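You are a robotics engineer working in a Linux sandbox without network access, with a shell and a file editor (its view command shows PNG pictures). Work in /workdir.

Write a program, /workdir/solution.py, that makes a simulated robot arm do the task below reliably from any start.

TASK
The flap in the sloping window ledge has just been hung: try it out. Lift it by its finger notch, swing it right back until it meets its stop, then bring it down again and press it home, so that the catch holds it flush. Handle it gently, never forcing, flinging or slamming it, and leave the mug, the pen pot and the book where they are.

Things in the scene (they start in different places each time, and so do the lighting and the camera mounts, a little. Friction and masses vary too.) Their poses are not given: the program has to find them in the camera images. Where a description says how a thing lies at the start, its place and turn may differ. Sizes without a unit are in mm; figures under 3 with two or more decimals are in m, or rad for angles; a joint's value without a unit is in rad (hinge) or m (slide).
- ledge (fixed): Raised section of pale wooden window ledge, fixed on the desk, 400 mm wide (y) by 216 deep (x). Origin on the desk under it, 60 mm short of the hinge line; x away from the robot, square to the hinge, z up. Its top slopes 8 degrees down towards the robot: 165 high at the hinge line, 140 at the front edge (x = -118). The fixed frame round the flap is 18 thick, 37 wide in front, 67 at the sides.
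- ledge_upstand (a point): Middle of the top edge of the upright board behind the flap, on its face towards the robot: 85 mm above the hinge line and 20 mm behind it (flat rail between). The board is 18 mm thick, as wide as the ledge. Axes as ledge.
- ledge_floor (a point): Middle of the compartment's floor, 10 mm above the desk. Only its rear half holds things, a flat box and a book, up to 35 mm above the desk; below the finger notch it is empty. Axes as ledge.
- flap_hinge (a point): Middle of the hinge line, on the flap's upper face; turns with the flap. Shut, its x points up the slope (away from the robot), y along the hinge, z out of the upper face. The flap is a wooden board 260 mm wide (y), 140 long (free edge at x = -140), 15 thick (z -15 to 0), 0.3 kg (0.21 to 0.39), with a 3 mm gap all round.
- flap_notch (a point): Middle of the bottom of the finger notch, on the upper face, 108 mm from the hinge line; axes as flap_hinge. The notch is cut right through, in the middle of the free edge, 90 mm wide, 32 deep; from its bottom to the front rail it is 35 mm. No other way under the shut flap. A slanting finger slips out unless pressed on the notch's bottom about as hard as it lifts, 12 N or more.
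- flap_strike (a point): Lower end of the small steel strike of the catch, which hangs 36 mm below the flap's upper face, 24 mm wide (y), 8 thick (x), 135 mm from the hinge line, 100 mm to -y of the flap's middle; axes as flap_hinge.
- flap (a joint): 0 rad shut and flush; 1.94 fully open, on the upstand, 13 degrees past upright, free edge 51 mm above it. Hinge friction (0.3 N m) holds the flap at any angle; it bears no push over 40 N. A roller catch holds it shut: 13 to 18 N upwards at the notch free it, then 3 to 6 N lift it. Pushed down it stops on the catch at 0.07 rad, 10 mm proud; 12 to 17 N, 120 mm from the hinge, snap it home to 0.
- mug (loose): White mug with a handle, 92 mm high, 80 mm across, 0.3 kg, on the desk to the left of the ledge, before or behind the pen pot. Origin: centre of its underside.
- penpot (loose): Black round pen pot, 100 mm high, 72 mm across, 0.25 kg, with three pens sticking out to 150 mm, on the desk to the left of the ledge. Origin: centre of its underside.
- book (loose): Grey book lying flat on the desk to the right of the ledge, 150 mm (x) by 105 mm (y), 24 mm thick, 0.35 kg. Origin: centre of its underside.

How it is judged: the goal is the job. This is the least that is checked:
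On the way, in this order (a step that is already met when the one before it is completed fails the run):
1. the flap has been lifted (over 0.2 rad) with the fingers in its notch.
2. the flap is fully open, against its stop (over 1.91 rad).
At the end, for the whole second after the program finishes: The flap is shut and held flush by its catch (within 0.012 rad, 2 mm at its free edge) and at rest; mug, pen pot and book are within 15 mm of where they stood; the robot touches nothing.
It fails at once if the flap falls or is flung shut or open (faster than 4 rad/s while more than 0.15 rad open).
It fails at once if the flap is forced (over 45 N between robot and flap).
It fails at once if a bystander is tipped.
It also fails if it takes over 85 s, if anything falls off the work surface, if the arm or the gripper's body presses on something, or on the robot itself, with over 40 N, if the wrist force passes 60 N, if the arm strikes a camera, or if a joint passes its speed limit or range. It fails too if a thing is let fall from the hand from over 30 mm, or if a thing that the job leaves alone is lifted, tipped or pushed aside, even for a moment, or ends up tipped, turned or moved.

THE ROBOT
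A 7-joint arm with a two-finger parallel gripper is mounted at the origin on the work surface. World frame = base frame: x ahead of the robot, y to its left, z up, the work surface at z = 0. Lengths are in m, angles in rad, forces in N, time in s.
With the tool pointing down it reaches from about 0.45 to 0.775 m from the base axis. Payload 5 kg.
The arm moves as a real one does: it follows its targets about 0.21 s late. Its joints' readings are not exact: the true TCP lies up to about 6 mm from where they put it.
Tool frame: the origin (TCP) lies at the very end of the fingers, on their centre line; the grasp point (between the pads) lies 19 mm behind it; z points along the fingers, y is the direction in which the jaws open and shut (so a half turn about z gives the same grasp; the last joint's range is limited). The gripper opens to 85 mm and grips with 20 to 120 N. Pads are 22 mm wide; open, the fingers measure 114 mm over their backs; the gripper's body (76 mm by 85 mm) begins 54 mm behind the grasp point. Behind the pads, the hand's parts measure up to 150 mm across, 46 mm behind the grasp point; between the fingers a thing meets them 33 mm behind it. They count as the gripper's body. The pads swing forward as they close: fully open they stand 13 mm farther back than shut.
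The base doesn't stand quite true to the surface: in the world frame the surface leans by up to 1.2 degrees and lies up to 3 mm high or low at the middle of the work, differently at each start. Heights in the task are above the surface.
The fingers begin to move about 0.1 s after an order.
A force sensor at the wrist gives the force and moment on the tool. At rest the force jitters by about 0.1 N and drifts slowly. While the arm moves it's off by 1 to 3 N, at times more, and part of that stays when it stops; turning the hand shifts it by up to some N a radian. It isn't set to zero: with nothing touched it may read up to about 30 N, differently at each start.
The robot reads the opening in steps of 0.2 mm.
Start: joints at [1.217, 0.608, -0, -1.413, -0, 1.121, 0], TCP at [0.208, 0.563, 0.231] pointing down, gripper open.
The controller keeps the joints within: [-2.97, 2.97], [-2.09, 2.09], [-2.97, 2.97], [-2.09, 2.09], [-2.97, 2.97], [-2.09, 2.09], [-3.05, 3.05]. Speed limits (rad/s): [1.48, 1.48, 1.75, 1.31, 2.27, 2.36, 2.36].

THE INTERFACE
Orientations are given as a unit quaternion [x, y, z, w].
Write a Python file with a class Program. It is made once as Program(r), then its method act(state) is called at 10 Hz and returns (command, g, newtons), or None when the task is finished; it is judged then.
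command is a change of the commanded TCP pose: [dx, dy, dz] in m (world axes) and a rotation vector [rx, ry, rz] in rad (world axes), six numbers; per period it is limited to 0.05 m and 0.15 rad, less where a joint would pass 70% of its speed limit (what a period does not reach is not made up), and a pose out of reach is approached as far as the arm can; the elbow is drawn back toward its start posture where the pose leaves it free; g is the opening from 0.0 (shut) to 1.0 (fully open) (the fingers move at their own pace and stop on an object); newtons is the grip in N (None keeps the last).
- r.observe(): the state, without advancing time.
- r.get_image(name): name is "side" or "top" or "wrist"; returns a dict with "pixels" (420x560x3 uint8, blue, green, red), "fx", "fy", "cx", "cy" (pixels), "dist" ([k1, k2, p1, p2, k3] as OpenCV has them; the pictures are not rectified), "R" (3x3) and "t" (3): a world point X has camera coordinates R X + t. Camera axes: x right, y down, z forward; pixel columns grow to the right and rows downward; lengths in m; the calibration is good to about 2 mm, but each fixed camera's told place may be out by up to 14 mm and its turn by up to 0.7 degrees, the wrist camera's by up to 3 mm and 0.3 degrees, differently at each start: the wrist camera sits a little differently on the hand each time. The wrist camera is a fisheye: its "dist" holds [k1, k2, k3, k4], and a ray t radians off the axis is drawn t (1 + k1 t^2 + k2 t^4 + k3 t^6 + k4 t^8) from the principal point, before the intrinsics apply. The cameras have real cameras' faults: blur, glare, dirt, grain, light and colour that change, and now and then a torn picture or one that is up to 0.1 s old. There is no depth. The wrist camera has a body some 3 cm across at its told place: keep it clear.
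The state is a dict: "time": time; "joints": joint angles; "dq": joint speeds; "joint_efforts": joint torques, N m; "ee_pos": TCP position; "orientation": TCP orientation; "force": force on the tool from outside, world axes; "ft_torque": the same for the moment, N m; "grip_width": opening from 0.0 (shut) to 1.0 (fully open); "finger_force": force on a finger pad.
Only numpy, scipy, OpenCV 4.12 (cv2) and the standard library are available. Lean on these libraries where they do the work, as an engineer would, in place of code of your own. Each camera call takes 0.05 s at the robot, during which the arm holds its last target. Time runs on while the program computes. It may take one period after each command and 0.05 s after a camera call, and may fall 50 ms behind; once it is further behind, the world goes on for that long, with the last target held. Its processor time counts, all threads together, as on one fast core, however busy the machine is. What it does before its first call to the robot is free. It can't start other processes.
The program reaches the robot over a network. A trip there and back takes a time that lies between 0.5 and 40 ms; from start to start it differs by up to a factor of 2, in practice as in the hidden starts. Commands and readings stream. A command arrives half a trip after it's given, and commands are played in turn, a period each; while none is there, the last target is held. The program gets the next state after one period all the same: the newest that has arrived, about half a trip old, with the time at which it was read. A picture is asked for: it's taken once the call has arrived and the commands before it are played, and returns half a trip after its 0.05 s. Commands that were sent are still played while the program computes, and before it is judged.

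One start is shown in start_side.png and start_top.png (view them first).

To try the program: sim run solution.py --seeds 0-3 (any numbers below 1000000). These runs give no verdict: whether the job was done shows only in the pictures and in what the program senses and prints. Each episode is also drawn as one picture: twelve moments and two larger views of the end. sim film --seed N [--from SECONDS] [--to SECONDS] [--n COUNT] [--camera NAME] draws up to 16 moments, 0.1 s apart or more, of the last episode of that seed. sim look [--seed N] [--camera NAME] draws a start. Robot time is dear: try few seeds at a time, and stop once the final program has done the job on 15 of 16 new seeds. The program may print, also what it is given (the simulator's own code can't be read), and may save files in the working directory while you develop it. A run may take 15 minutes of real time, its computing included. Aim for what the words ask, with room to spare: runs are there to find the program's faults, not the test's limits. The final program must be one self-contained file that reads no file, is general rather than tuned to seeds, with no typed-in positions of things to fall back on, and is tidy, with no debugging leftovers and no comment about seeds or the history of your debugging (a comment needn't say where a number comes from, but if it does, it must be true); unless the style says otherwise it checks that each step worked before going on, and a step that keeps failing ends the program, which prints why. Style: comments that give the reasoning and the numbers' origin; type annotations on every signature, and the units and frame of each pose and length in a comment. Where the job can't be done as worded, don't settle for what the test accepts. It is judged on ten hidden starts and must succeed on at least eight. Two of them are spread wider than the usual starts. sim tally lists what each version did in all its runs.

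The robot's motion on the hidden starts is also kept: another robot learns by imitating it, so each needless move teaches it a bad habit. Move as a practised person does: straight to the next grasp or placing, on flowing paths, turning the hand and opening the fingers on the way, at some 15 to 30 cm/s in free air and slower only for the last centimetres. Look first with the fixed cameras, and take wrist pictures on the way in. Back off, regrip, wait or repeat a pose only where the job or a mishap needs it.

View /workdir/start_side.png

View /workdir/start_top.png

```bash
cd /workdir; ls -la; sim --help; sim run --help; sim look --help; sim film --help; nproc; python3 -c "import cv2,scipy,numpy,sys;print(cv2.__version__,scipy.__version__,numpy.__version__,sys.version)"
```

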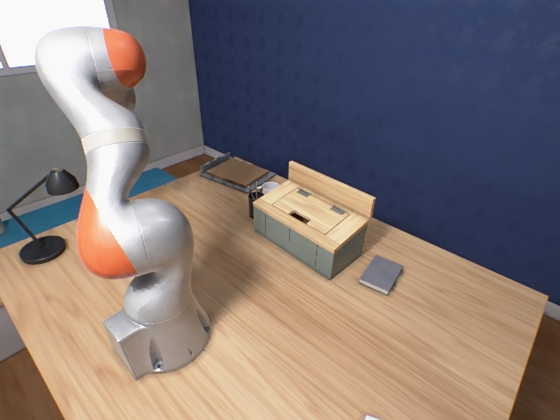

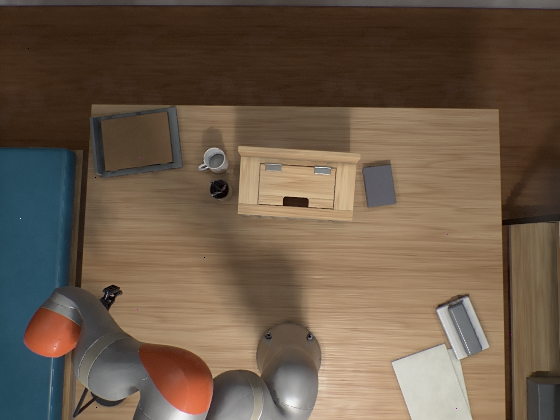

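```text
total 536
drwxr-xr-x  3 agent agent   4096 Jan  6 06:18 .
drwxr-xr-x 23 root  root    4096 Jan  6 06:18 ..
drwxr-xr-x  2 agent agent   4096 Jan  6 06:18 pics
-rw-r--r--  1 agent agent 255682 Jan  1  1970 start_side.png
-rw-r--r--  1 agent agent 277548 Jan  1  1970 start_top.png
usage: sim [-h] {run,look,film,tally} ...

positional arguments:
  {run,look,film,tally}

options:
  -h, --help            show this help message and exit
usage: sim run [-h] [--seeds SEEDS] [--film] program

positional arguments:
  program

options:
  -h, --help     show this help message and exit
  --seeds SEEDS
  --film
usage: sim look [-h] [--seed SEED] [--camera CAMERA]

options:
  -h, --help       show this help message and exit
  --seed SEED
  --camera CAMERA
usage: sim film [-h] [--seed SEED] [--from START] [--to STOP] [--n N]
                [--camera CAMERA]

options:
  -h, --help       show this help message and exit
  --seed SEED
  --from START
  --to STOP
  --n N
  --camera CAMERA
4
4.12.0 1.16.1 2.3.5 3.13.15 (main, Aug  5 2026, 12:25:43) [GCC 15.3.0]
```

```bash
cd /workdir; ls pics; for s in 1 2 3; do sim look --seed $s; done; sim look --seed 1 --camera wrist; ls pics; sim tally
```

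```text
picture: /workdir/pics/look_1.png
picture: /workdir/pics/look_2.png
picture: /workdir/pics/look_3.png
picture: /workdir/pics/look_4.png
look_1.png
look_2.png
look_3.png
look_4.png
no runs yet
```

View /workdir/pics/look_1.png

View /workdir/pics/look_2.png

View /workdir/pics/look_3.png

View /workdir/pics/look_4.png

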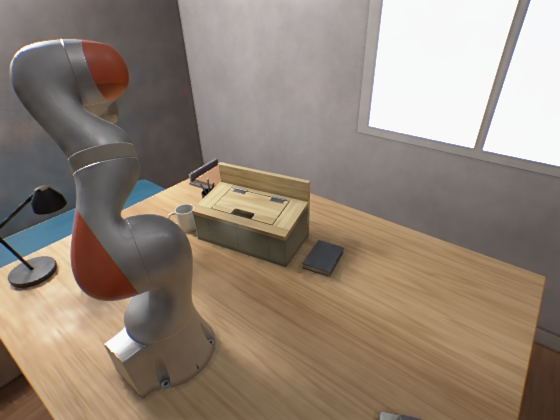

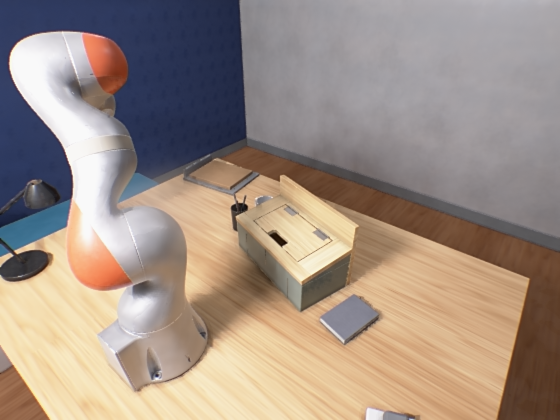

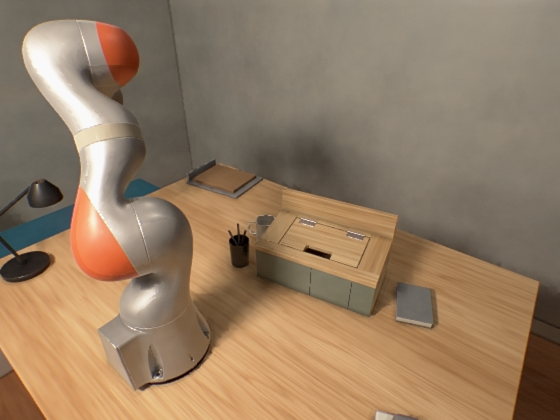

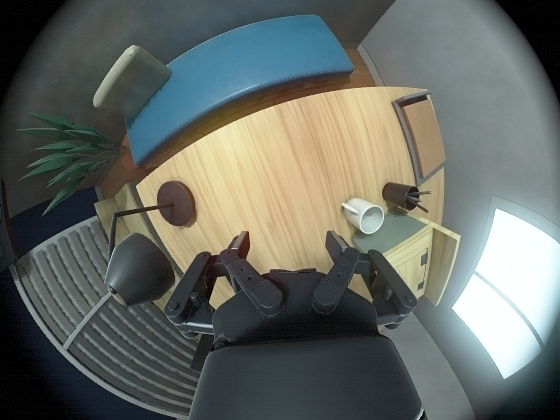

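```bash
mkdir -p /workdir/dev /workdir/data; cd /workdir; cat > dev/grab.py <<'E'
import numpy as np, pickle, os, time
class Program:
    def __init__(s,r): s.r=r
    def act(s,st):
        d={n:s.r.get_image(n) for n in ("top","side","wrist")}
        d['state']=st
        import hashlib
        k=len([f for f in os.listdir('/workdir/data') if f.startswith('start')])
        h=hashlib.md5(d['top']['t'].tobytes() if hasattr(d['top']['t'],'tobytes') else str(d['top']['t']).encode()).hexdigest()[:6]
        pickle.dump(d,open(f'/workdir/data/start_{h}.pkl','wb'))
        print(h, st)
        for n in ("top","side","wrist"): print(n,{k:v for k,v in d[n].items() if k!='pixels'})
        return None
E
sim run dev/grab.py --seeds 0-1; ls data
```

```text
seed 0: ran (1.48 s)
  peaks (forces smoothed over 0.04 s; joint_speed as a share of its limit): {'wrist_N': 0.03, 'joint_speed': 0.0}
  printed:
    ce21c3 {'time': 0.0, 'joints': array([ 1.21698094e+00,  6.07789542e-01,  3.64522665e-05, -1.41319239e+00,
           -1.35982807e-07,  1.12055206e+00,  3.59416191e-05]), 'dq': array([-8.10040785e-04, -4.03017059e-04, -5.93985584e-04, -1.91361441e-05,
            4.91979845e-04,  5.52923564e-04,  9.29090963e-05]), 'joint_efforts': array([-2.68546221e-01, -5.83279557e+01, -6.43448784e-01,  2.37176937e+01,
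           -6.70302864e-01,  4.93038070e-02,  4.33951318e-03]), 'ee_pos': array([0.20787069, 0.56284816, 0.23133011]), 'orientation': array([ 8.20513547e-01,  5.71627080e-01,  1.81516501e-05, -2.52572587e-05]), 'force': array([  5.13432818,   9.79506645, -16.40207187]), 'ft_torque': array([ 0.24391825, -0.30303491, -0.10727978]), 'finger_force': 0.0, 'grip_width': 0.9993442622950818}
    top {'fx': 403.42750000000007, 'fy': 403.2991666666667, 'cx': 281.775, 'cy': 209.22583333333333, 'dist': array([ 7.630e-03, -4.988e-02, -9.000e-05, -4.700e-04,  3.309e-02]), 'R': array([[-0.01303488, -0.99986165, -0.01033308],
           [-0.99500475,  0.01399304, -0.09884199],
           [ 0.0989729 ,  0.00899307, -0.99504949]]), 't': array([0.01424453, 0.56522462, 1.48619505])}
    side {'fx': 341.8625, 'fy': 341.38124999999997, 'cx': 283.56, 'cy': 212.11625, 'dist': array([-0.05513,  0.06234, -0.00062,  0.00087, -0.02063]), 'R': array([[ 0.63256276, -0.77447713, -0.00703829],
           [-0.41923288, -0.33474378, -0.84391374],
           [ 0.65123586,  0.53677908, -0.53643273]]), 't': array([-0.33962206,  0.36089289,  0.95196071])}
    wrist {'fx': 133.4375, 'fy': 133.17499999999998, 'cx': 280.375, 'cy': 207.44375, 'dist': array([ 0.1013, -0.0175,  0.    ,  0.    ]), 'R': array([[ 9.38345789e-01, -3.45698038e-01, -2.16611085e-04],
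           [-3.31359583e-01, -8.99604425e-01,  2.84451588e-01],
           [-9.85292202e-02, -2.66842174e-01, -9.58690381e-01]]), 't': array([0.00914017, 0.53880535, 0.55072695])}
seed 1: ran (1.5 s)
  peaks (forces smoothed over 0.04 s; joint_speed as a share of its limit): {'wrist_N': 0.03, 'joint_speed': 0.0}
  printed:
    6b6f2e {'time': 0.0, 'joints': array([ 1.21700405e+00,  6.07810767e-01,  4.35912195e-06, -1.41321512e+00,
            6.60681957e-06,  1.12061300e+00, -9.55869360e-06]), 'dq': array([-0.00064708, -0.00020093,  0.00072197,  0.00031202,  0.00037593,
            0.00041887,  0.00028083]), 'joint_efforts': array([-9.05137615e-01, -5.77175099e+01, -9.33457080e-01,  2.39664279e+01,
           -6.98844536e-01,  3.59303926e-03,  4.21828781e-03]), 'ee_pos': array([0.20786202, 0.56281753, 0.23130919]), 'orientation': array([ 8.20502305e-01,  5.71643217e-01, -2.13805858e-05,  9.75371360e-06]), 'force': array([ 1.43844848, -9.39005076, -4.23090251]), 'ft_torque': array([-0.10023079,  0.0236028 , -0.10976659]), 'finger_force': 0.0, 'grip_width': 0.9993442622950818}
    top {'fx': 403.42750000000007, 'fy': 403.2991666666667, 'cx': 281.775, 'cy': 209.22583333333333, 'dist': array([ 7.630e-03, -4.988e-02, -9.000e-05, -4.700e-04,  3.309e-02]), 'R': array([[-0.01994911, -0.99977327, -0.0074455 ],
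           [-0.99562988,  0.02054487, -0.09109915],
           [ 0.09123146,  0.00559562, -0.99581399]]), 't': array([0.04511614, 0.55201462, 1.50489823])}
    side {'fx': 341.8625, 'fy': 341.38124999999997, 'cx': 283.56, 'cy': 212.11625, 'dist': array([-0.05513,  0.06234, -0.00062,  0.00087, -0.02063]), 'R': array([[ 0.61381979, -0.78878344, -0.03234115],
           [-0.46139292, -0.32520497, -0.8254443 ],
           [ 0.64057929,  0.52159603, -0.56355634]]), 't': array([-0.32177054,  0.3828834 ,  0.95939989])}
    wrist {'fx': 133.4375, 'fy': 133.17499999999998, 'cx': 280.375, 'cy': 207.44375, 'dist': array([ 0.1013, -0.0175,  0.    ,  0.    ]), 'R': array([[ 9.38345783e-01, -3.45698055e-01, -2.16732618e-04],
           [-3.31359573e-01, -8.99604447e-01,  2.84451530e-01],
           [-9.85293144e-02, -2.66842077e-01, -9.58690398e-01]]), 't': array([0.0091378 , 0.53880528, 0.55072622])}
2 run
start_6b6f2e.pkl
start_ce21c3.pkl
```

```bash
cd /workdir; sed -i '/for n in ("top","side","wrist"): print/d; s/print(h, st)/print(h)/' dev/grab.py; sim run dev/grab.py --seeds 2-15 | grep -A1 -E "printed|^seed" | grep -v -E "peaks|printed|--"; 
cat > dev/m.py <<'E'
import pickle,glob,cv2,numpy as np,os
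from scipy.spatial.transform import Rotation as Ro
fs=sorted(glob.glob('data/start*'),key=os.path.getmtime)
ims=[]
for f in fs:
    d=pickle.load(open(f,'rb'))
    ims.append(cv2.resize(d['top']['pixels'][90:280,170:430],None,fx=1.7,fy=1.7,interpolation=cv2.INTER_CUBIC))
cv2.imwrite('pics/m.png',np.vstack([np.hstack(ims[i:i+4]) for i in range(0,16,4)]))
st=d['state'];R=Ro.from_quat(st['orientation']).as_matrix();w=d['wrist']
print(R); print('cam in tool',R.T@(-w['R'].T@w['t']-st['ee_pos'])); print(R.T@w['R'].T)
for n in('top','side'):print(-d[n]['R'].T@d[n]['t'])
E
python3 dev/m.py
```

View /workdir/pics/m.png

```text
seed 2: ran (1.48 s)
    791bdf
seed 3: ran (1.49 s)
    bc5f84
seed 4: ran (1.5 s)
    460520
seed 5: ran (1.49 s)
    eb3b8d
seed 6: ran (1.48 s)
    c067bb
seed 7: ran (1.48 s)
    5cc850
seed 8: ran (1.49 s)
    0f680e
seed 9: ran (1.48 s)
    b474f2
seed 10: ran (1.5 s)
    2d9ed9
seed 11: ran (1.51 s)
    836482
seed 12: ran (1.49 s)
    7b4580
seed 13: ran (1.49 s)
    24f5fc
seed 14: ran (1.51 s)
    76ecfd
seed 15: ran (1.5 s)
    9f57a5
[[ 3.46494496e-01  9.38052005e-01  4.29944266e-06]
 [ 9.38052005e-01 -3.46494496e-01 -7.09392292e-06]
 [-5.16473540e-06  6.49110606e-06 -1.00000000e+00]]
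cam in tool [ 0.07320094 -0.00962858 -0.1433935 ]
[[ 8.49091267e-04 -9.58691551e-01 -2.84446463e-01]
 [ 9.99999615e-01  8.77473116e-04  2.76497660e-05]
 [ 2.23086527e-04 -2.84446376e-01  9.58691926e-01]]
[3.97953077e-01 1.30187652e-04 1.55526449e+00]
[-0.26289163 -0.64097491  0.83388935]
```

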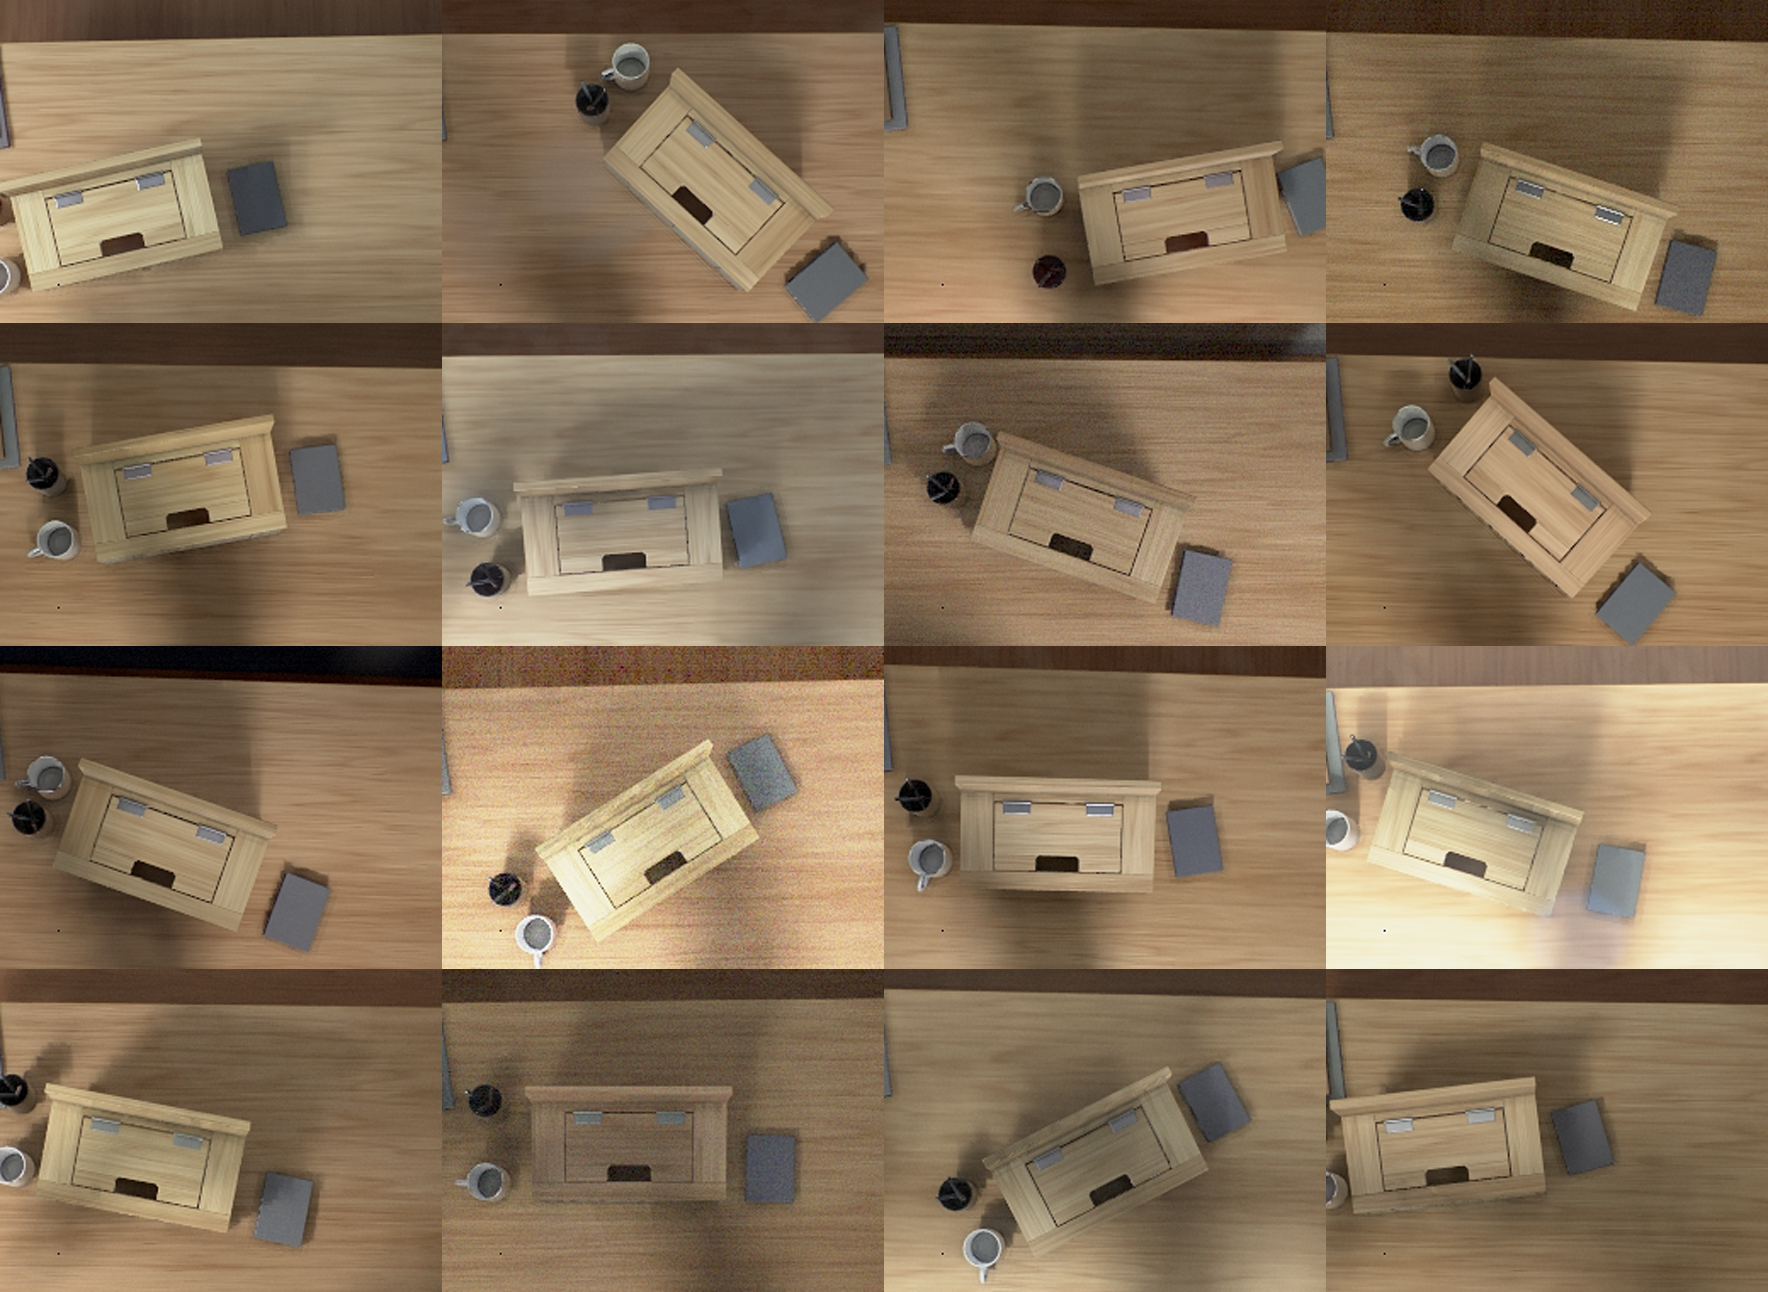

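```bash
cd /workdir; cat > dev/coarse.py <<'E'
import pickle,glob,cv2,numpy as np,os,time
from scipy.spatial.transform import Rotation as Ro
def proj(im,P):
    X=P.reshape(-1,3)@im['R'].T+im['t']
    x,y=X[:,0]/X[:,2],X[:,1]/X[:,2];k1,k2,p1,p2,k3=im['dist'];r=x*x+y*y;s=1+r*(k1+r*(k2+r*k3))
    u=x*s+2*p1*x*y+p2*(r+2*x*x);v=y*s+p1*(r+2*y*y)+2*p2*x*y
    return np.stack([u*im['fx']+im['cx'],v*im['fy']+im['cy']],-1).reshape(P.shape[:-1]+(2,))
c=0.003
def hp(g): return g-cv2.GaussianBlur(g,(0,0),5)
def templ(yaw):
    n=65;S=3
    a=(np.arange((2*n+1)*S)-((2*n+1)*S-1)/2)*c/S
    X,Y=np.meshgrid(a,a,indexing='ij')
    x=(np.cos(yaw)*X+np.sin(yaw)*Y)/np.cos(np.radians(8))-0.07;y=abs(-np.sin(yaw)*X+np.cos(yaw)*Y)
    g=np.zeros_like(x)
    g[(x>-.143)&(x<0)&(y<.133)]=-1
    g[(x>-.140)&(x<0)&(y<.130)]=0
    g[(x>-.143)&(x<-.108)&(y<.045)]=-1
    g[(x>-.022)&(x<0)&(y>.055)&(y<.115)]=-.3
    g=cv2.resize(g.astype('f4'),(2*n+1,2*n+1),interpolation=cv2.INTER_AREA)
    return hp(cv2.GaussianBlur(g,(0,0),.8))[10:-10,10:-10]
yaws=np.radians(np.arange(-70,71,2.5));T=[templ(y) for y in yaws]
fs=sorted(glob.glob('data/start*'),key=os.path.getmtime)
out=[];res=[]
for f in fs:
    d=pickle.load(open(f,'rb'));im=d['top'];t0=time.process_time()
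    xs=np.arange(.15,1.05,c);ys=np.arange(-.6,.6,c)
    P=np.stack(np.broadcast_arrays(xs[:,None],ys[None],.155),-1)
    uv=proj(im,P).astype('f4')
    g=cv2.remap(im['pixels'][...,2].astype('f4'),uv,None,cv2.INTER_LINEAR,borderMode=cv2.BORDER_REPLICATE)
    g=hp(g/(cv2.GaussianBlur(g,(0,0),12)+5))
    b=[]
    for y,t in zip(yaws,T):
        m=cv2.matchTemplate(g,t,cv2.TM_CCOEFF_NORMED);_,v,_,l=cv2.minMaxLoc(m);b.append((v,y,xs[l[1]+55],ys[l[0]+55]))
    v,y,x0,y0=max(b)
    sec=max(q[0] for q in b if np.hypot(q[2]-x0,q[3]-y0)>.03 or abs(q[1]-y)>.3)
    h=np.array([x0+.0693*np.cos(y),y0+.0693*np.sin(y)]);nn=h-.107*np.array([np.cos(y),np.sin(y)])
    print(f[-10:],'%.2f %.2f yaw %.1f hinge'%(v,sec,np.degrees(y)),h.round(3),'notch r %.3f az %.1f'%(np.hypot(*nn),np.degrees(np.arctan2(nn[1],nn[0]))),'%.2fs'%(time.process_time()-t0))
    res.append((*h,y))
    Rf=Ro.from_euler('ZY',[y,-np.radians(8)]).as_matrix()
    a,bb=np.meshgrid(np.arange(.06,-.2,-.001),np.arange(.22,-.22,-.001),indexing='ij')
    P=np.stack([a,bb,0*a],-1)@Rf.T+[*h,.165]
    out.append(cv2.remap(im['pixels'],proj(im,P).astype('f4'),None,cv2.INTER_CUBIC))
np.save('data/poses.npy',res)
cv2.imwrite('pics/m.png',np.vstack([np.hstack(out[i:i+4]) for i in range(0,16,4)]))
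E
python3 dev/coarse.py
```

View /workdir/pics/m.png

```text
6b6f2e.pkl 0.67 0.24 yaw 12.5 hinge [0.581 0.201] notch r 0.508 az 20.5 0.49s
ce21c3.pkl 0.72 0.32 yaw -42.5 hinge [ 0.639 -0.2  ] notch r 0.575 az -12.8 0.49s
bc5f84.pkl 0.62 0.26 yaw 10.0 hinge [ 0.575 -0.186] notch r 0.512 az -23.5 0.49s
791bdf.pkl 0.68 0.29 yaw -17.5 hinge [ 0.57  -0.102] notch r 0.473 az -8.5 0.49s
460520.pkl 0.67 0.28 yaw 10.0 hinge [0.683 0.057] notch r 0.579 az 3.8 0.49s
eb3b8d.pkl 0.68 0.32 yaw 2.5 hinge [0.588 0.033] notch r 0.482 az 3.4 0.48s
c067bb.pkl 0.72 0.30 yaw -17.5 hinge [ 0.63 -0.03] notch r 0.528 az 0.3 0.49s
5cc850.pkl 0.70 0.28 yaw -40.0 hinge [ 0.668 -0.051] notch r 0.586 az 1.8 0.49s
0f680e.pkl 0.65 0.29 yaw -17.5 hinge [0.612 0.033] notch r 0.514 az 7.3 0.49s
b474f2.pkl 0.70 0.29 yaw 30.0 hinge [0.633 0.017] notch r 0.542 az -3.9 0.48s
2d9ed9.pkl 0.67 0.30 yaw 0.0 hinge [0.618 0.042] notch r 0.513 az 4.7 0.48s
836482.pkl 0.70 0.34 yaw -17.5 hinge [0.621 0.099] notch r 0.535 az 14.2 0.48s
7b4580.pkl 0.66 0.30 yaw -10.0 hinge [0.635 0.108] notch r 0.545 az 13.4 0.48s
24f5fc.pkl 0.59 0.30 yaw 0.0 hinge [0.678 0.033] notch r 0.572 az 3.3 0.50s
76ecfd.pkl 0.68 0.30 yaw 27.5 hinge [0.598 0.002] notch r 0.506 az -5.4 0.50s
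9f57a5.pkl 0.60 0.26 yaw 7.5 hinge [0.648 0.195] notch r 0.571 az 18.5 0.49s
```

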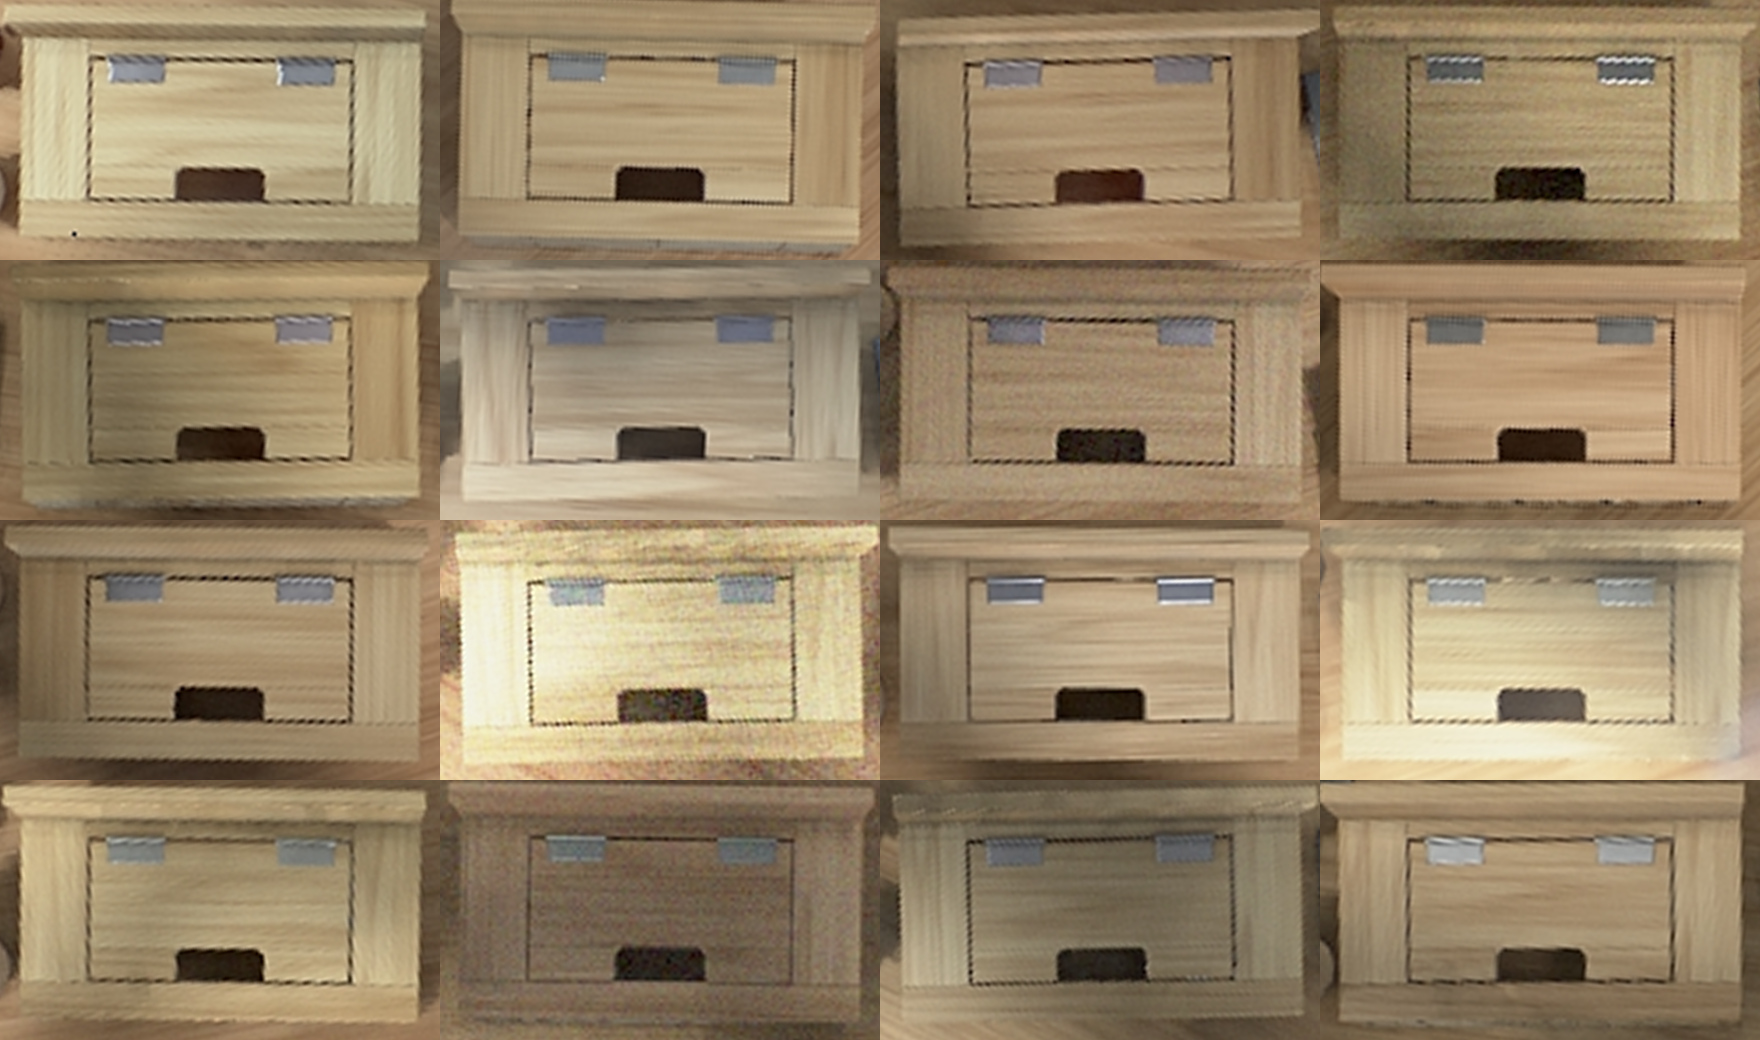

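```bash
cd /workdir; cat > dev/base.py <<'E'
import pickle,cv2,numpy as np,hashlib
from scipy.spatial.transform import Rotation as Ro, Slerp
def proj(im,P):
    X=P.reshape(-1,3)@im['R'].T+im['t']
    x,y=X[:,0]/X[:,2],X[:,1]/X[:,2];k1,k2,p1,p2,k3=im['dist'];r=x*x+y*y;s=1+r*(k1+r*(k2+r*k3))
    u=x*s+2*p1*x*y+p2*(r+2*x*x);v=y*s+p1*(r+2*y*y)+2*p2*x*y
    return np.stack([u*im['fx']+im['cx'],v*im['fy']+im['cy']],-1).reshape(P.shape[:-1]+(2,))
c=0.003
def hp(g): return g-cv2.GaussianBlur(g,(0,0),5)
def templ(yaw):
    n=65;S=3
    a=(np.arange((2*n+1)*S)-((2*n+1)*S-1)/2)*c/S
    X,Y=np.meshgrid(a,a,indexing='ij')
    x=(np.cos(yaw)*X+np.sin(yaw)*Y)/np.cos(np.radians(8))-0.07;y=abs(-np.sin(yaw)*X+np.cos(yaw)*Y)
    g=np.zeros_like(x)
    g[(x>-.143)&(x<0)&(y<.133)]=-1
    g[(x>-.140)&(x<0)&(y<.130)]=0
    g[(x>-.143)&(x<-.108)&(y<.045)]=-1
    g[(x>-.022)&(x<0)&(y>.055)&(y<.115)]=-.3
    g=cv2.resize(g.astype('f4'),(2*n+1,2*n+1),interpolation=cv2.INTER_AREA)
    return hp(cv2.GaussianBlur(g,(0,0),.8))[10:-10,10:-10]
yaws=np.radians(np.arange(-70,71,2.5));T=[templ(y) for y in yaws]
def coarse(im):
    xs=np.arange(.15,1.05,c);ys=np.arange(-.6,.6,c)
    P=np.stack(np.broadcast_arrays(xs[:,None],ys[None],.155),-1)
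    uv=proj(im,P).astype('f4')
    g=cv2.remap(im['pixels'][...,2].astype('f4'),uv,None,cv2.INTER_LINEAR,borderMode=cv2.BORDER_REPLICATE)
    g=hp(g/(cv2.GaussianBlur(g,(0,0),12)+5))
    b=[]
    for y,t in zip(yaws,T):
        m=cv2.matchTemplate(g,t,cv2.TM_CCOEFF_NORMED);_,v,_,l=cv2.minMaxLoc(m);b.append((v,y,xs[l[1]+55],ys[l[0]+55]))
    v,y,x0,y0=max(b)
    return np.array([x0+.0693*np.cos(y),y0+.0693*np.sin(y),.165]),Ro.from_euler('ZY',[y,-np.radians(8)]),y
DOWN=Ro.from_euler('x',np.pi)
class Base:
    def __init__(s,r): s.r=r;s.gen=s.run();s.log=[];s.pics=[];s.g=0.;s.tag='';s.extra={}
    def act(s,st):
        s.st=st
        if not s.log: s.p=np.array(st['ee_pos']);s.R=Ro.from_quat(st['orientation'])
        s.log.append(dict(st,cp=s.p.copy(),cq=s.R.as_quat(),tag=s.tag))
        o=next(s.gen,None)
        if o is None:
            pickle.dump(dict(log=s.log,pics=s.pics,**s.extra),open(f'/workdir/data/{s.name}_{s.h}.pkl','wb'));print(s.h)
        return o
    def find(s):
        im=s.r.get_image('top');s.h=hashlib.md5(im['t'].tobytes()).hexdigest()[:6]
        s.H,s.F,s.yaw=coarse(im);s.extra.update(H=s.H,F=s.F)
    def to(s,p,R=None):
        R=s.R if R is None else R
        d=np.r_[p-s.p,(R*s.R.inv()).as_rotvec()];s.p=np.array(p);s.R=R
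        return d,s.g,40.
    def pic(s): s.pics.append((s.r.get_image('wrist'),s.st))
    def move(s,p,R,T,lift=0,pics=()):
        p0,R0=s.p.copy(),s.R;n=int(T*10);sl=Slerp([0,1],Ro.concatenate([R0,R]))
        for i in range(1,n+1):
            u=i/n;u=u*u*(3-2*u)
            yield s.to(p0+(p-p0)*u+[0,0,lift*np.sin(np.pi*u)**.7 if u<1 else 0],sl(u))
            if n-i in pics: s.pic()
    def wait(s,n):
        for i in range(n): yield s.to(s.p)
    def W(s,*p): return s.H+s.F.apply(p)
E
cat > dev/e1_body.py <<'E'
class Program(Base):
    name='e1'
    def run(s):
        s.find()
        R=s.F*DOWN
        s.tag='fly'
        yield from s.move(s.W(-.122,0,.07),R,3.5,.08,pics=(10,7,4,2,0))
        yield from s.wait(5);s.pic()
        yield from s.move(s.W(-.122,0,.025),R,1)
        yield from s.wait(5);s.pic()
        s.pics.append((s.r.get_image('side'),s.st))
        yield from s.move(s.W(-.08,-.08,.015),R,1)
        yield from s.wait(5);s.pic()
        f0=s.st['force'].copy();s.tag='press'
        for i in range(70):
            if np.linalg.norm(s.st['force']-f0)>10:break
            yield s.to(s.p+s.F.apply([0,0,-.0005]))
        yield from s.wait(10)
        yield from s.move(s.W(-.08,-.08,.03),R,.5)
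E
cat dev/base.py dev/e1_body.py > dev/e1.py; sim run dev/e1.py --seeds 2-3
cat > dev/show.py <<'E'
import pickle,sys,numpy as np
from scipy.spatial.transform import Rotation as Ro
np.set_printoptions(precision=1,suppress=True,linewidth=200,floatmode='fixed')
d=pickle.load(open(sys.argv[1],'rb'));H,F=d['H'],d['F'];f0=d['log'][0]['force'];tag=None
for l in d['log']:
    if len(sys.argv)>2 and l['tag'] not in sys.argv[2:]: f0=l['force'];continue
    print('%.2f %-6s'%(l['time'],l['tag']),'cmd',F.inv().apply(l['cp']-H)*1e3,'is',F.inv().apply(l['ee_pos']-H)*1e3,'F',F.inv().apply(l['force']-f0),'q4 %.3f'%l['joints'][3],'rot %.2f'%np.degrees((Ro.from_quat(l['cq'])*Ro.from_quat(l['orientation']).inv()).magnitude()),'g %.2f'%l['grip_width'])
E
python3 dev/show.py $(ls data/e1*|head -1)
```

```text
seed 2: ran (14.34 s, 0.1 s of it while the program computed)
  peaks (forces smoothed over 0.04 s; joint_speed as a share of its limit): {'wrist_N': 58.97, 'joint_speed': 0.32}
  printed:
    791bdf
seed 3: ran (14.97 s, 0.11 s of it while the program computed)
  peaks (forces smoothed over 0.04 s; joint_speed as a share of its limit): {'wrist_N': 37.43, 'joint_speed': 0.44}
  printed:
    bc5f84
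seed 2 drawn, picture: /workdir/pics/film_18_2.png
seed 3 drawn, picture: /workdir/pics/film_18_3.png
2 run
0.00        cmd [-530.8  525.0  141.6] is [-530.8  525.0  141.6] F [0.0 0.0 0.0] q4 -1.413 rot 0.00 g 1.00
0.26 fly    cmd [-529.5  523.7  144.0] is [-530.8  524.9  141.6] F [ 0.0  0.1 -0.3] q4 -1.413 rot 0.20 g 1.00
0.36 fly    cmd [-526.0  520.0  147.6] is [-530.2  524.4  142.6] F [-0.4  0.1 -0.3] q4 -1.414 rot 0.72 g 0.87
0.46 fly    cmd [-520.7  514.1  151.8] is [-528.4  522.5  144.8] F [-0.3  0.5 -0.6] q4 -1.419 rot 1.40 g 0.71
0.56 fly    cmd [-513.6  506.0  156.2] is [-524.9  518.8  148.0] F [-0.2  0.8  0.0] q4 -1.428 rot 2.13 g 0.53
0.66 fly    cmd [-504.9  495.9  160.8] is [-519.7  513.0  151.9] F [-0.6  1.1 -0.1] q4 -1.444 rot 2.83 g 0.35
0.76 fly    cmd [-494.8  484.0  165.4] is [-512.7  505.1  156.2] F [-0.1 -0.0 -0.4] q4 -1.466 rot 3.51 g 0.16
0.86 fly    cmd [-483.3  470.4  169.9] is [-504.1  495.3  160.7] F [ 0.5  0.3 -0.1] q4 -1.493 rot 4.13 g 0.00
0.96 fly    cmd [-470.6  455.2  174.2] is [-494.1  483.7  165.3] F [-0.3  0.2  1.3] q4 -1.524 rot 4.71 g 0.00
1.06 fly    cmd [-456.8  438.7  178.1] is [-482.6  470.4  169.7] F [-0.5 -0.6  0.6] q4 -1.559 rot 5.24 g 0.00
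1.16 fly    cmd [-442.1  420.9  181.7] is [-470.0  455.5  174.0] F [-0.6 -0.7  0.6] q4 -1.597 rot 5.72 g 0.00
1.26 fly    cmd [-426.6  402.0  184.7] is [-456.3  439.2  177.9] F [-0.5 -1.2 -0.3] q4 -1.636 rot 6.15 g 0.00
1.36 fly    cmd [-410.5  382.2  187.1] is [-441.6  421.7  181.5] F [-0.9 -1.0 -1.3] q4 -1.676 rot 6.52 g 0.00
1.46 fly    cmd [-393.7  361.5  188.8] is [-426.1  403.0  184.5] F [ 0.0  0.3 -1.3] q4 -1.716 rot 6.84 g 0.00
1.56 fly    cmd [-376.6  340.2  189.6] is [-409.9  383.4  186.8] F [-0.8  0.5 -0.4] q4 -1.755 rot 7.11 g 0.00
1.66 fly    cmd [-359.2  318.4  189.5] is [-393.2  362.9  188.5] F [-0.9 -1.2 -0.2] q4 -1.794 rot 7.34 g 0.00
1.76 fly    cmd [-341.6  296.2  188.5] is [-376.1  341.8  189.2] F [ 0.8 -1.8 -0.3] q4 -1.831 rot 7.50 g 0.00
1.86 fly    cmd [-324.0  273.7  186.4] is [-358.7  320.1  189.1] F [-0.3 -1.1 -0.3] q4 -1.866 rot 7.63 g 0.00
1.96 fly    cmd [-306.5  251.2  183.3] is [-341.2  298.0  188.0] F [-1.2 -1.3  0.8] q4 -1.898 rot 7.69 g 0.00
2.06 fly    cmd [-289.2  228.8  179.3] is [-323.6  275.8  186.0] F [ 0.1 -1.9 -0.8] q4 -1.928 rot 7.71 g 0.00
2.16 fly    cmd [-272.2  206.6  174.3] is [-306.2  253.4  182.9] F [-0.6 -0.8  0.5] q4 -1.955 rot 7.69 g 0.00
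2.26 fly    cmd [-255.6  184.8  168.4] is [-289.0  231.1  178.9] F [-0.8 -1.4  0.5] q4 -1.978 rot 7.60 g 0.00
2.36 fly    cmd [-239.5  163.5  161.8] is [-272.1  209.1  173.9] F [-1.1 -0.8  0.3] q4 -1.998 rot 7.48 g 0.00
2.46 fly    cmd [-224.1  142.8  154.5] is [-255.7  187.4  168.1] F [-1.4 -2.2 -0.1] q4 -2.014 rot 7.29 g 0.00
2.56 fly    cmd [-209.3  123.0  146.7] is [-239.8  166.2  161.6] F [-0.7 -1.6  1.2] q4 -2.027 rot 7.07 g 0.00
2.66 fly    cmd [-195.4  104.1  138.5] is [-224.5  145.7  154.3] F [-2.2 -1.5 -0.5] q4 -2.036 rot 6.79 g 0.00
2.83 fly    cmd [-182.4   86.3  130.1] is [-203.5  116.5  143.1] F [-2.6 -2.2 -0.6] q4 -2.045 rot 4.93 g 0.00
2.92 fly    cmd [-170.4   69.7  121.6] is [-193.4  102.7  137.0] F [-2.3 -0.3  0.2] q4 -2.046 rot 5.37 g 0.00
3.02 fly    cmd [-159.5   54.6  113.2] is [-182.2   87.5  129.7] F [-1.0 -1.8  0.1] q4 -2.046 rot 5.35 g 0.00
3.19 fly    cmd [-149.8   41.0  105.0] is [-166.0   64.6  118.1] F [-1.6 -1.9  0.4] q4 -2.043 rot 3.84 g 0.00
3.29 fly    cmd [-141.4   29.1   97.2] is [-158.2   53.7  112.0] F [-1.0 -1.7 -0.1] q4 -2.040 rot 4.02 g 0.00
3.39 fly    cmd [-134.4   19.0   89.9] is [-150.0   42.2  105.0] F [-1.2 -1.8  0.9] q4 -2.035 rot 3.78 g 0.00
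3.55 fly    cmd [-128.8   10.9   83.2] is [-139.2   26.5   94.7] F [-1.1 -1.3  0.3] q4 -2.029 rot 2.53 g 0.00
3.65 fly    cmd [-124.9    4.9   77.4] is [-134.1   19.1   89.3] F [-1.4 -2.2  0.2] q4 -2.025 rot 2.31 g 0.00
3.82 fly    cmd [-122.6    1.3   72.8] is [-127.5    9.1   80.9] F [-1.8 -1.4  0.9] q4 -2.021 rot 1.28 g 0.00
3.92 fly    cmd [-122.0    0.0   70.0] is [-125.1    5.3   77.1] F [-1.7 -1.3  0.5] q4 -2.019 rot 0.87 g 0.00
4.08 fly    cmd [-122.0    0.0   70.0] is [-122.8    1.4   72.1] F [-1.1 -1.9 -0.1] q4 -2.019 rot 0.23 g 0.00
4.18 fly    cmd [-122.0    0.0   70.0] is [-122.3    0.5   70.9] F [-1.9 -1.6  0.6] q4 -2.019 rot 0.09 g 0.00
4.28 fly    cmd [-122.0    0.0   70.0] is [-122.1    0.2   70.3] F [-1.4 -1.3  0.6] q4 -2.019 rot 0.03 g 0.00
4.38 fly    cmd [-122.0    0.0   70.0] is [-122.0    0.1   70.1] F [-1.4 -1.4  0.6] q4 -2.019 rot 0.01 g 0.00
4.48 fly    cmd [-122.0    0.0   70.0] is [-122.0    0.0   70.1] F [-1.5 -1.4  0.6] q4 -2.019 rot 0.01 g 0.00
4.64 fly    cmd [-122.0    0.0   68.7] is [-122.0    0.0   70.0] F [-1.3 -1.2  1.0] q4 -2.019 rot 0.00 g 0.00
4.74 fly    cmd [-122.0    0.0   65.3] is [-122.0    0.1   69.4] F [-1.3 -1.3  0.8] q4 -2.019 rot 0.01 g 0.00
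4.84 fly    cmd [-122.0    0.0   60.3] is [-121.9   -0.0   67.7] F [-1.4 -0.7  0.7] q4 -2.020 rot 0.01 g 0.00
4.94 fly    cmd [-122.0    0.0   54.2] is [-121.9    0.0   64.4] F [-1.5 -1.6  0.7] q4 -2.022 rot 0.01 g 0.00
5.04 fly    cmd [-122.0    0.0   47.5] is [-121.9    0.0   59.7] F [-2.4 -1.6  0.2] q4 -2.025 rot 0.01 g 0.00
5.14 fly    cmd [-122.0    0.0   40.8] is [-121.9    0.0   53.9] F [-1.8 -1.9  0.5] q4 -2.028 rot 0.01 g 0.00
5.24 fly    cmd [-122.0   -0.0   34.7] is [-121.9    0.1   47.7] F [-1.9 -1.3  0.1] q4 -2.031 rot 0.01 g 0.00
5.34 fly    cmd [-122.0    0.0   29.7] is [-121.9    0.0   41.5] F [-1.9 -1.5  0.1] q4 -2.034 rot 0.01 g 0.00
5.44 fly    cmd [-122.0    0.0   26.3] is [-121.9    0.0   35.7] F [-2.1 -1.2  0.5] q4 -2.037 rot 0.01 g 0.00
5.54 fly    cmd [-122.0    0.0   25.0] is [-122.0   -0.0   31.0] F [-2.4 -1.6  0.2] q4 -2.038 rot 0.01 g 0.00
5.64 fly    cmd [-122.0    0.0   25.0] is [-122.0   -0.0   27.8] F [-1.8 -1.1  0.1] q4 -2.040 rot 0.01 g 0.00
5.74 fly    cmd [-122.0    0.0   25.0] is [-122.0   -0.0   26.2] F [-1.5 -1.4  0.3] q4 -2.040 rot 0.01 g 0.00
5.84 fly    cmd [-122.0    0.0   25.0] is [-122.0   -0.0   25.5] F [-1.6 -1.5  0.6] q4 -2.041 rot 0.01 g 0.00
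5.94 fly    cmd [-122.0    0.0   25.0] is [-122.0   -0.0   25.2] F [-1.9 -1.4  0.6] q4 -2.041 rot 0.01 g 0.00
6.04 fly    cmd [-122.0    0.0   25.0] is [-122.0   -0.0   25.1] F [-1.5 -1.3  0.5] q4 -2.041 rot 0.01 g 0.00
6.27 fly    cmd [-120.8   -2.2   24.7] is [-121.9   -0.1   25.0] F [-1.6 -1.4  0.6] q4 -2.041 rot 0.00 g 0.00
6.37 fly    cmd [-117.6   -8.3   24.0] is [-121.5   -1.0   24.9] F [-2.1 -0.6  0.5] q4 -2.040 rot 0.01 g 0.00
6.47 fly    cmd [-112.9  -17.3   22.8] is [-119.8   -4.0   24.5] F [-2.2 -0.3  0.5] q4 -2.037 rot 0.02 g 0.00
6.57 fly    cmd [-107.2  -28.2   21.5] is [-116.7   -9.9   23.7] F [-1.7 -0.6 -0.1] q4 -2.031 rot 0.01 g 0.00
6.67 fly    cmd [-101.0  -40.0   20.0] is [-112.2  -18.2   22.7] F [-2.4 -1.6 -0.3] q4 -2.022 rot 0.01 g 0.00
6.77 fly    cmd [-94.8 -51.8  18.5] is [-106.8  -28.3   21.4] F [-0.9 -0.4 -0.1] q4 -2.010 rot 0.01 g 0.00
6.87 fly    cmd [-89.1 -62.7  17.2] is [-101.0  -39.4   20.0] F [-1.2 -1.1  1.0] q4 -1.997 rot 0.01 g 0.00
6.97 fly    cmd [-84.4 -71.7  16.0] is [-95.1 -50.6  18.7] F [-1.4 -1.7  0.2] q4 -1.982 rot 0.01 g 0.00
7.07 fly    cmd [-81.2 -77.8  15.3] is [-89.8 -60.9  17.4] F [-1.7 -1.8  0.1] q4 -1.968 rot 0.02 g 0.00
7.17 fly    cmd [-80.0 -80.0  15.0] is [-85.4 -69.3  16.3] F [-1.0 -1.8  0.3] q4 -1.957 rot 0.02 g 0.00
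7.27 fly    cmd [-80.0 -80.0  15.0] is [-82.5 -75.0  15.6] F [-1.5 -2.4  0.8] q4 -1.948 rot 0.02 g 0.00
7.37 fly    cmd [-80.0 -80.0  15.0] is [-81.0 -77.9  15.3] F [-2.0 -1.5  0.3] q4 -1.944 rot 0.02 g 0.00
7.47 fly    cmd [-80.0 -80.0  15.0] is [-80.4 -79.2  15.1] F [-1.7 -1.4  0.2] q4 -1.942 rot 0.01 g 0.00
7.57 fly    cmd [-80.0 -80.0  15.0] is [-80.1 -79.7  15.0] F [-1.9 -1.3  0.4] q4 -1.941 rot 0.01 g 0.00
7.67 fly    cmd [-80.0 -80.0  15.0] is [-80.0 -79.9  15.0] F [-1.9 -1.2  0.3] q4 -1.941 rot 0.01 g 0.00
7.83 press  cmd [-80.0 -80.0  14.5] is [-80.0 -80.0  15.0] F [-1.8 -1.5  0.1] q4 -1.941 rot 0.01 g 0.00
7.93 press  cmd [-80.0 -80.0  14.0] is [-80.0 -80.0  14.8] F [-1.9 -1.6  0.3] q4 -1.941 rot 0.00 g 0.00
8.03 press  cmd [-80.0 -80.0  13.5] is [-80.0 -80.0  14.5] F [-1.8 -1.3  0.5] q4 -1.941 rot 0.01 g 0.00
8.13 press  cmd [-80.0 -80.0  13.0] is [-80.0 -80.0  14.0] F [-1.8 -1.3  0.4] q4 -1.941 rot 0.00 g 0.00
8.23 press  cmd [-80.0 -80.0  12.5] is [-80.0 -80.0  13.5] F [-1.9 -1.3  0.5] q4 -1.941 rot 0.00 g 0.00
8.33 press  cmd [-80.0 -80.0  12.0] is [-80.0 -80.0  13.0] F [-1.9 -1.5  0.1] q4 -1.942 rot 0.00 g 0.00
8.43 press  cmd [-80.0 -80.0  11.5] is [-80.0 -80.0  12.5] F [-1.7 -1.5  0.3] q4 -1.942 rot 0.01 g 0.00
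8.53 press  cmd [-80.0 -80.0  11.0] is [-80.0 -80.0  12.0] F [-1.7 -1.3  0.4] q4 -1.942 rot 0.00 g 0.00
8.63 press  cmd [-80.0 -80.0  10.5] is [-80.0 -80.0  11.5] F [-1.7 -1.7  0.2] q4 -1.942 rot 0.00 g 0.00
8.73 press  cmd [-80.0 -80.0  10.0] is [-80.0 -80.0  11.0] F [-1.5 -1.5 -0.2] q4 -1.942 rot 0.00 g 0.00
8.83 press  cmd [-80.0 -80.0   9.5] is [-80.0 -80.0  10.5] F [-1.5 -1.8  0.3] q4 -1.942 rot 0.00 g 0.00
8.93 press  cmd [-80.0 -80.0   9.0] is [-80.0 -80.0  10.0] F [-1.3 -1.3  0.1] q4 -1.942 rot 0.00 g 0.00
9.03 press  cmd [-80.0 -80.0   8.5] is [-80.0 -80.0   9.5] F [-1.9 -1.5  0.0] q4 -1.942 rot 0.00 g 0.00
9.13 press  cmd [-80.0 -80.0   8.0] is [-80.0 -80.0   9.0] F [-1.6 -1.6 -0.0] q4 -1.942 rot 0.00 g 0.00
9.23 press  cmd [-80.0 -80.0   7.5] is [-80.0 -80.0   8.5] F [-1.6 -1.5  0.2] q4 -1.943 rot 0.00 g 0.00
9.33 press  cmd [-80.0 -80.0   7.0] is [-80.0 -80.0   8.0] F [-1.6 -1.6  0.1] q4 -1.943 rot 0.00 g 0.00
9.43 press  cmd [-80.0 -80.0   6.5] is [-80.0 -80.0   7.5] F [-1.6 -1.1  0.4] q4 -1.943 rot 0.01 g 0.00
9.53 press  cmd [-80.0 -80.0   6.0] is [-80.0 -80.0   7.0] F [-1.5 -1.8  0.4] q4 -1.943 rot 0.01 g 0.00
9.63 press  cmd [-80.0 -80.0   5.5] is [-80.0 -80.0   6.5] F [-1.7 -1.7  0.4] q4 -1.943 rot 0.00 g 0.00
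9.73 press  cmd [-80.0 -80.0   5.0] is [-80.0 -80.0   6.0] F [-1.7 -1.8  0.3] q4 -1.943 rot 0.00 g 0.00
9.83 press  cmd [-80.0 -80.0   4.5] is [-80.0 -80.0   5.5] F [-1.6 -1.6  0.4] q4 -1.943 rot 0.00 g 0.00
9.93 press  cmd [-80.0 -80.0   4.0] is [-80.0 -80.0   5.0] F [-1.7 -1.8  0.1] q4 -1.943 rot 0.01 g 0.00
10.03 press  cmd [-80.0 -80.0   3.5] is [-80.0 -80.0   4.5] F [-1.9 -1.5  0.7] q4 -1.943 rot 0.00 g 0.00
10.13 press  cmd [-80.0 -80.0   3.0] is [-80.0 -80.0   4.0] F [-1.6 -1.7  0.1] q4 -1.944 rot 0.00 g 0.00
10.23 press  cmd [-80.0 -80.0   2.5] is [-80.0 -80.0   3.5] F [-1.8 -1.8  0.2] q4 -1.944 rot 0.01 g 0.00
10.33 press  cmd [-80.0 -80.0   2.0] is [-80.0 -80.0   3.0] F [-1.7 -1.5  0.1] q4 -1.944 rot 0.00 g 0.00
10.43 press  cmd [-80.0 -80.0   1.5] is [-80.0 -80.0   2.5] F [-1.6 -1.6  0.4] q4 -1.944 rot 0.01 g 0.00
10.53 press  cmd [-80.0 -80.0   1.0] is [-80.0 -80.0   2.0] F [-1.8 -1.6  0.0] q4 -1.944 rot 0.00 g 0.00
10.63 press  cmd [-80.0 -80.0   0.5] is [-80.0 -80.0   1.5] F [-1.9 -1.7 -0.3] q4 -1.944 rot 0.00 g 0.00
10.73 press  cmd [-80.0 -80.0  -0.0] is [-80.0 -80.0   1.0] F [-1.7 -1.3  0.1] q4 -1.944 rot 0.00 g 0.00
10.83 press  cmd [-80.0 -80.0  -0.5] is [-80.0 -80.0   0.5] F [-1.7 -1.7  0.2] q4 -1.944 rot 0.00 g 0.00
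10.93 press  cmd [-80.0 -80.0  -1.0] is [-80.0 -80.0   0.0] F [-1.7 -1.7  0.1] q4 -1.944 rot 0.00 g 0.00
11.03 press  cmd [-80.0 -80.0  -1.5] is [-80.0 -80.0  -0.5] F [-1.4 -1.8  0.0] q4 -1.944 rot 0.00 g 0.00
11.13 press  cmd [-80.0 -80.0  -2.0] is [-80.0 -80.0  -1.0] F [-1.5 -1.6  0.1] q4 -1.944 rot 0.00 g 0.00
11.23 press  cmd [-80.0 -80.0  -2.5] is [-80.0 -80.0  -1.5] F [-1.8 -1.5  0.2] q4 -1.944 rot 0.00 g 0.00
11.33 press  cmd [-80.0 -80.0  -3.0] is [-80.0 -80.0  -2.0] F [-1.8 -1.5  0.2] q4 -1.945 rot 0.01 g 0.00
11.43 press  cmd [-80.0 -80.0  -3.5] is [-80.0 -80.0  -2.4] F [-3.3 -0.8  9.2] q4 -1.945 rot 0.01 g 0.00
11.53 press  cmd [-80.0 -80.0  -4.0] is [-79.9 -80.0  -2.7] F [-7.2 -1.4 26.4] q4 -1.944 rot 0.01 g 0.00
11.63 press  cmd [-80.0 -80.0  -4.0] is [-79.9 -80.0  -2.9] F [-11.2  -1.4  42.5] q4 -1.944 rot 0.01 g 0.00
11.73 press  cmd [-80.0 -80.0  -4.0] is [-79.9 -80.0  -3.0] F [-13.1  -1.6  51.3] q4 -1.944 rot 0.02 g 0.00
11.83 press  cmd [-80.0 -80.0  -4.0] is [-79.8 -80.0  -3.1] F [-14.0  -1.4  55.5] q4 -1.944 rot 0.02 g 0.00
11.93 press  cmd [-80.0 -80.0  -4.0] is [-79.8 -79.9  -3.1] F [-14.4  -1.1  56.6] q4 -1.944 rot 0.02 g 0.00
12.03 press  cmd [-80.0 -80.0  -4.0] is [-79.8 -80.0  -3.1] F [-14.5  -1.3  57.3] q4 -1.944 rot 0.02 g 0.00
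12.13 press  cmd [-80.0 -80.0  -4.0] is [-79.9 -80.0  -3.1] F [-14.8  -1.5  57.4] q4 -1.944 rot 0.02 g 0.00
12.23 press  cmd [-80.0 -80.0  -4.0] is [-79.8 -80.0  -3.1] F [-14.7  -2.3  57.9] q4 -1.944 rot 0.02 g 0.00
12.33 press  cmd [-80.0 -80.0  -4.0] is [-79.8 -80.0  -3.1] F [-14.8  -2.2  57.6] q4 -1.944 rot 0.02 g 0.00
12.43 press  cmd [-80.0 -80.0  -4.0] is [-79.8 -80.0  -3.1] F [-14.9  -2.4  58.0] q4 -1.944 rot 0.02 g 0.00
12.53 press  cmd [-80.0 -80.0  -4.0] is [-79.8 -80.0  -3.1] F [-14.9  -2.3  57.7] q4 -1.944 rot 0.02 g 0.00
12.63 press  cmd [-80.0 -80.0  -0.5] is [-79.8 -80.0  -3.0] F [-13.5  -2.3  50.2] q4 -1.944 rot 0.02 g 0.00
12.73 press  cmd [-80.0 -80.0   8.0] is [-80.0 -80.0  -2.1] F [-1.3 -1.7 -0.8] q4 -1.944 rot 0.01 g 0.00
12.83 press  cmd [-80.0 -80.0  18.0] is [-80.0 -80.0   2.0] F [-1.8 -1.0  0.1] q4 -1.944 rot 0.01 g 0.00
12.93 press  cmd [-80.0 -80.0  26.5] is [-79.9 -79.9   9.2] F [-1.7 -1.7  0.1] q4 -1.942 rot 0.01 g 0.00
13.03 press  cmd [-80.0 -80.0  30.0] is [-79.9 -79.9  17.3] F [-1.7 -1.2  0.4] q4 -1.940 rot 0.01 g 0.00
```

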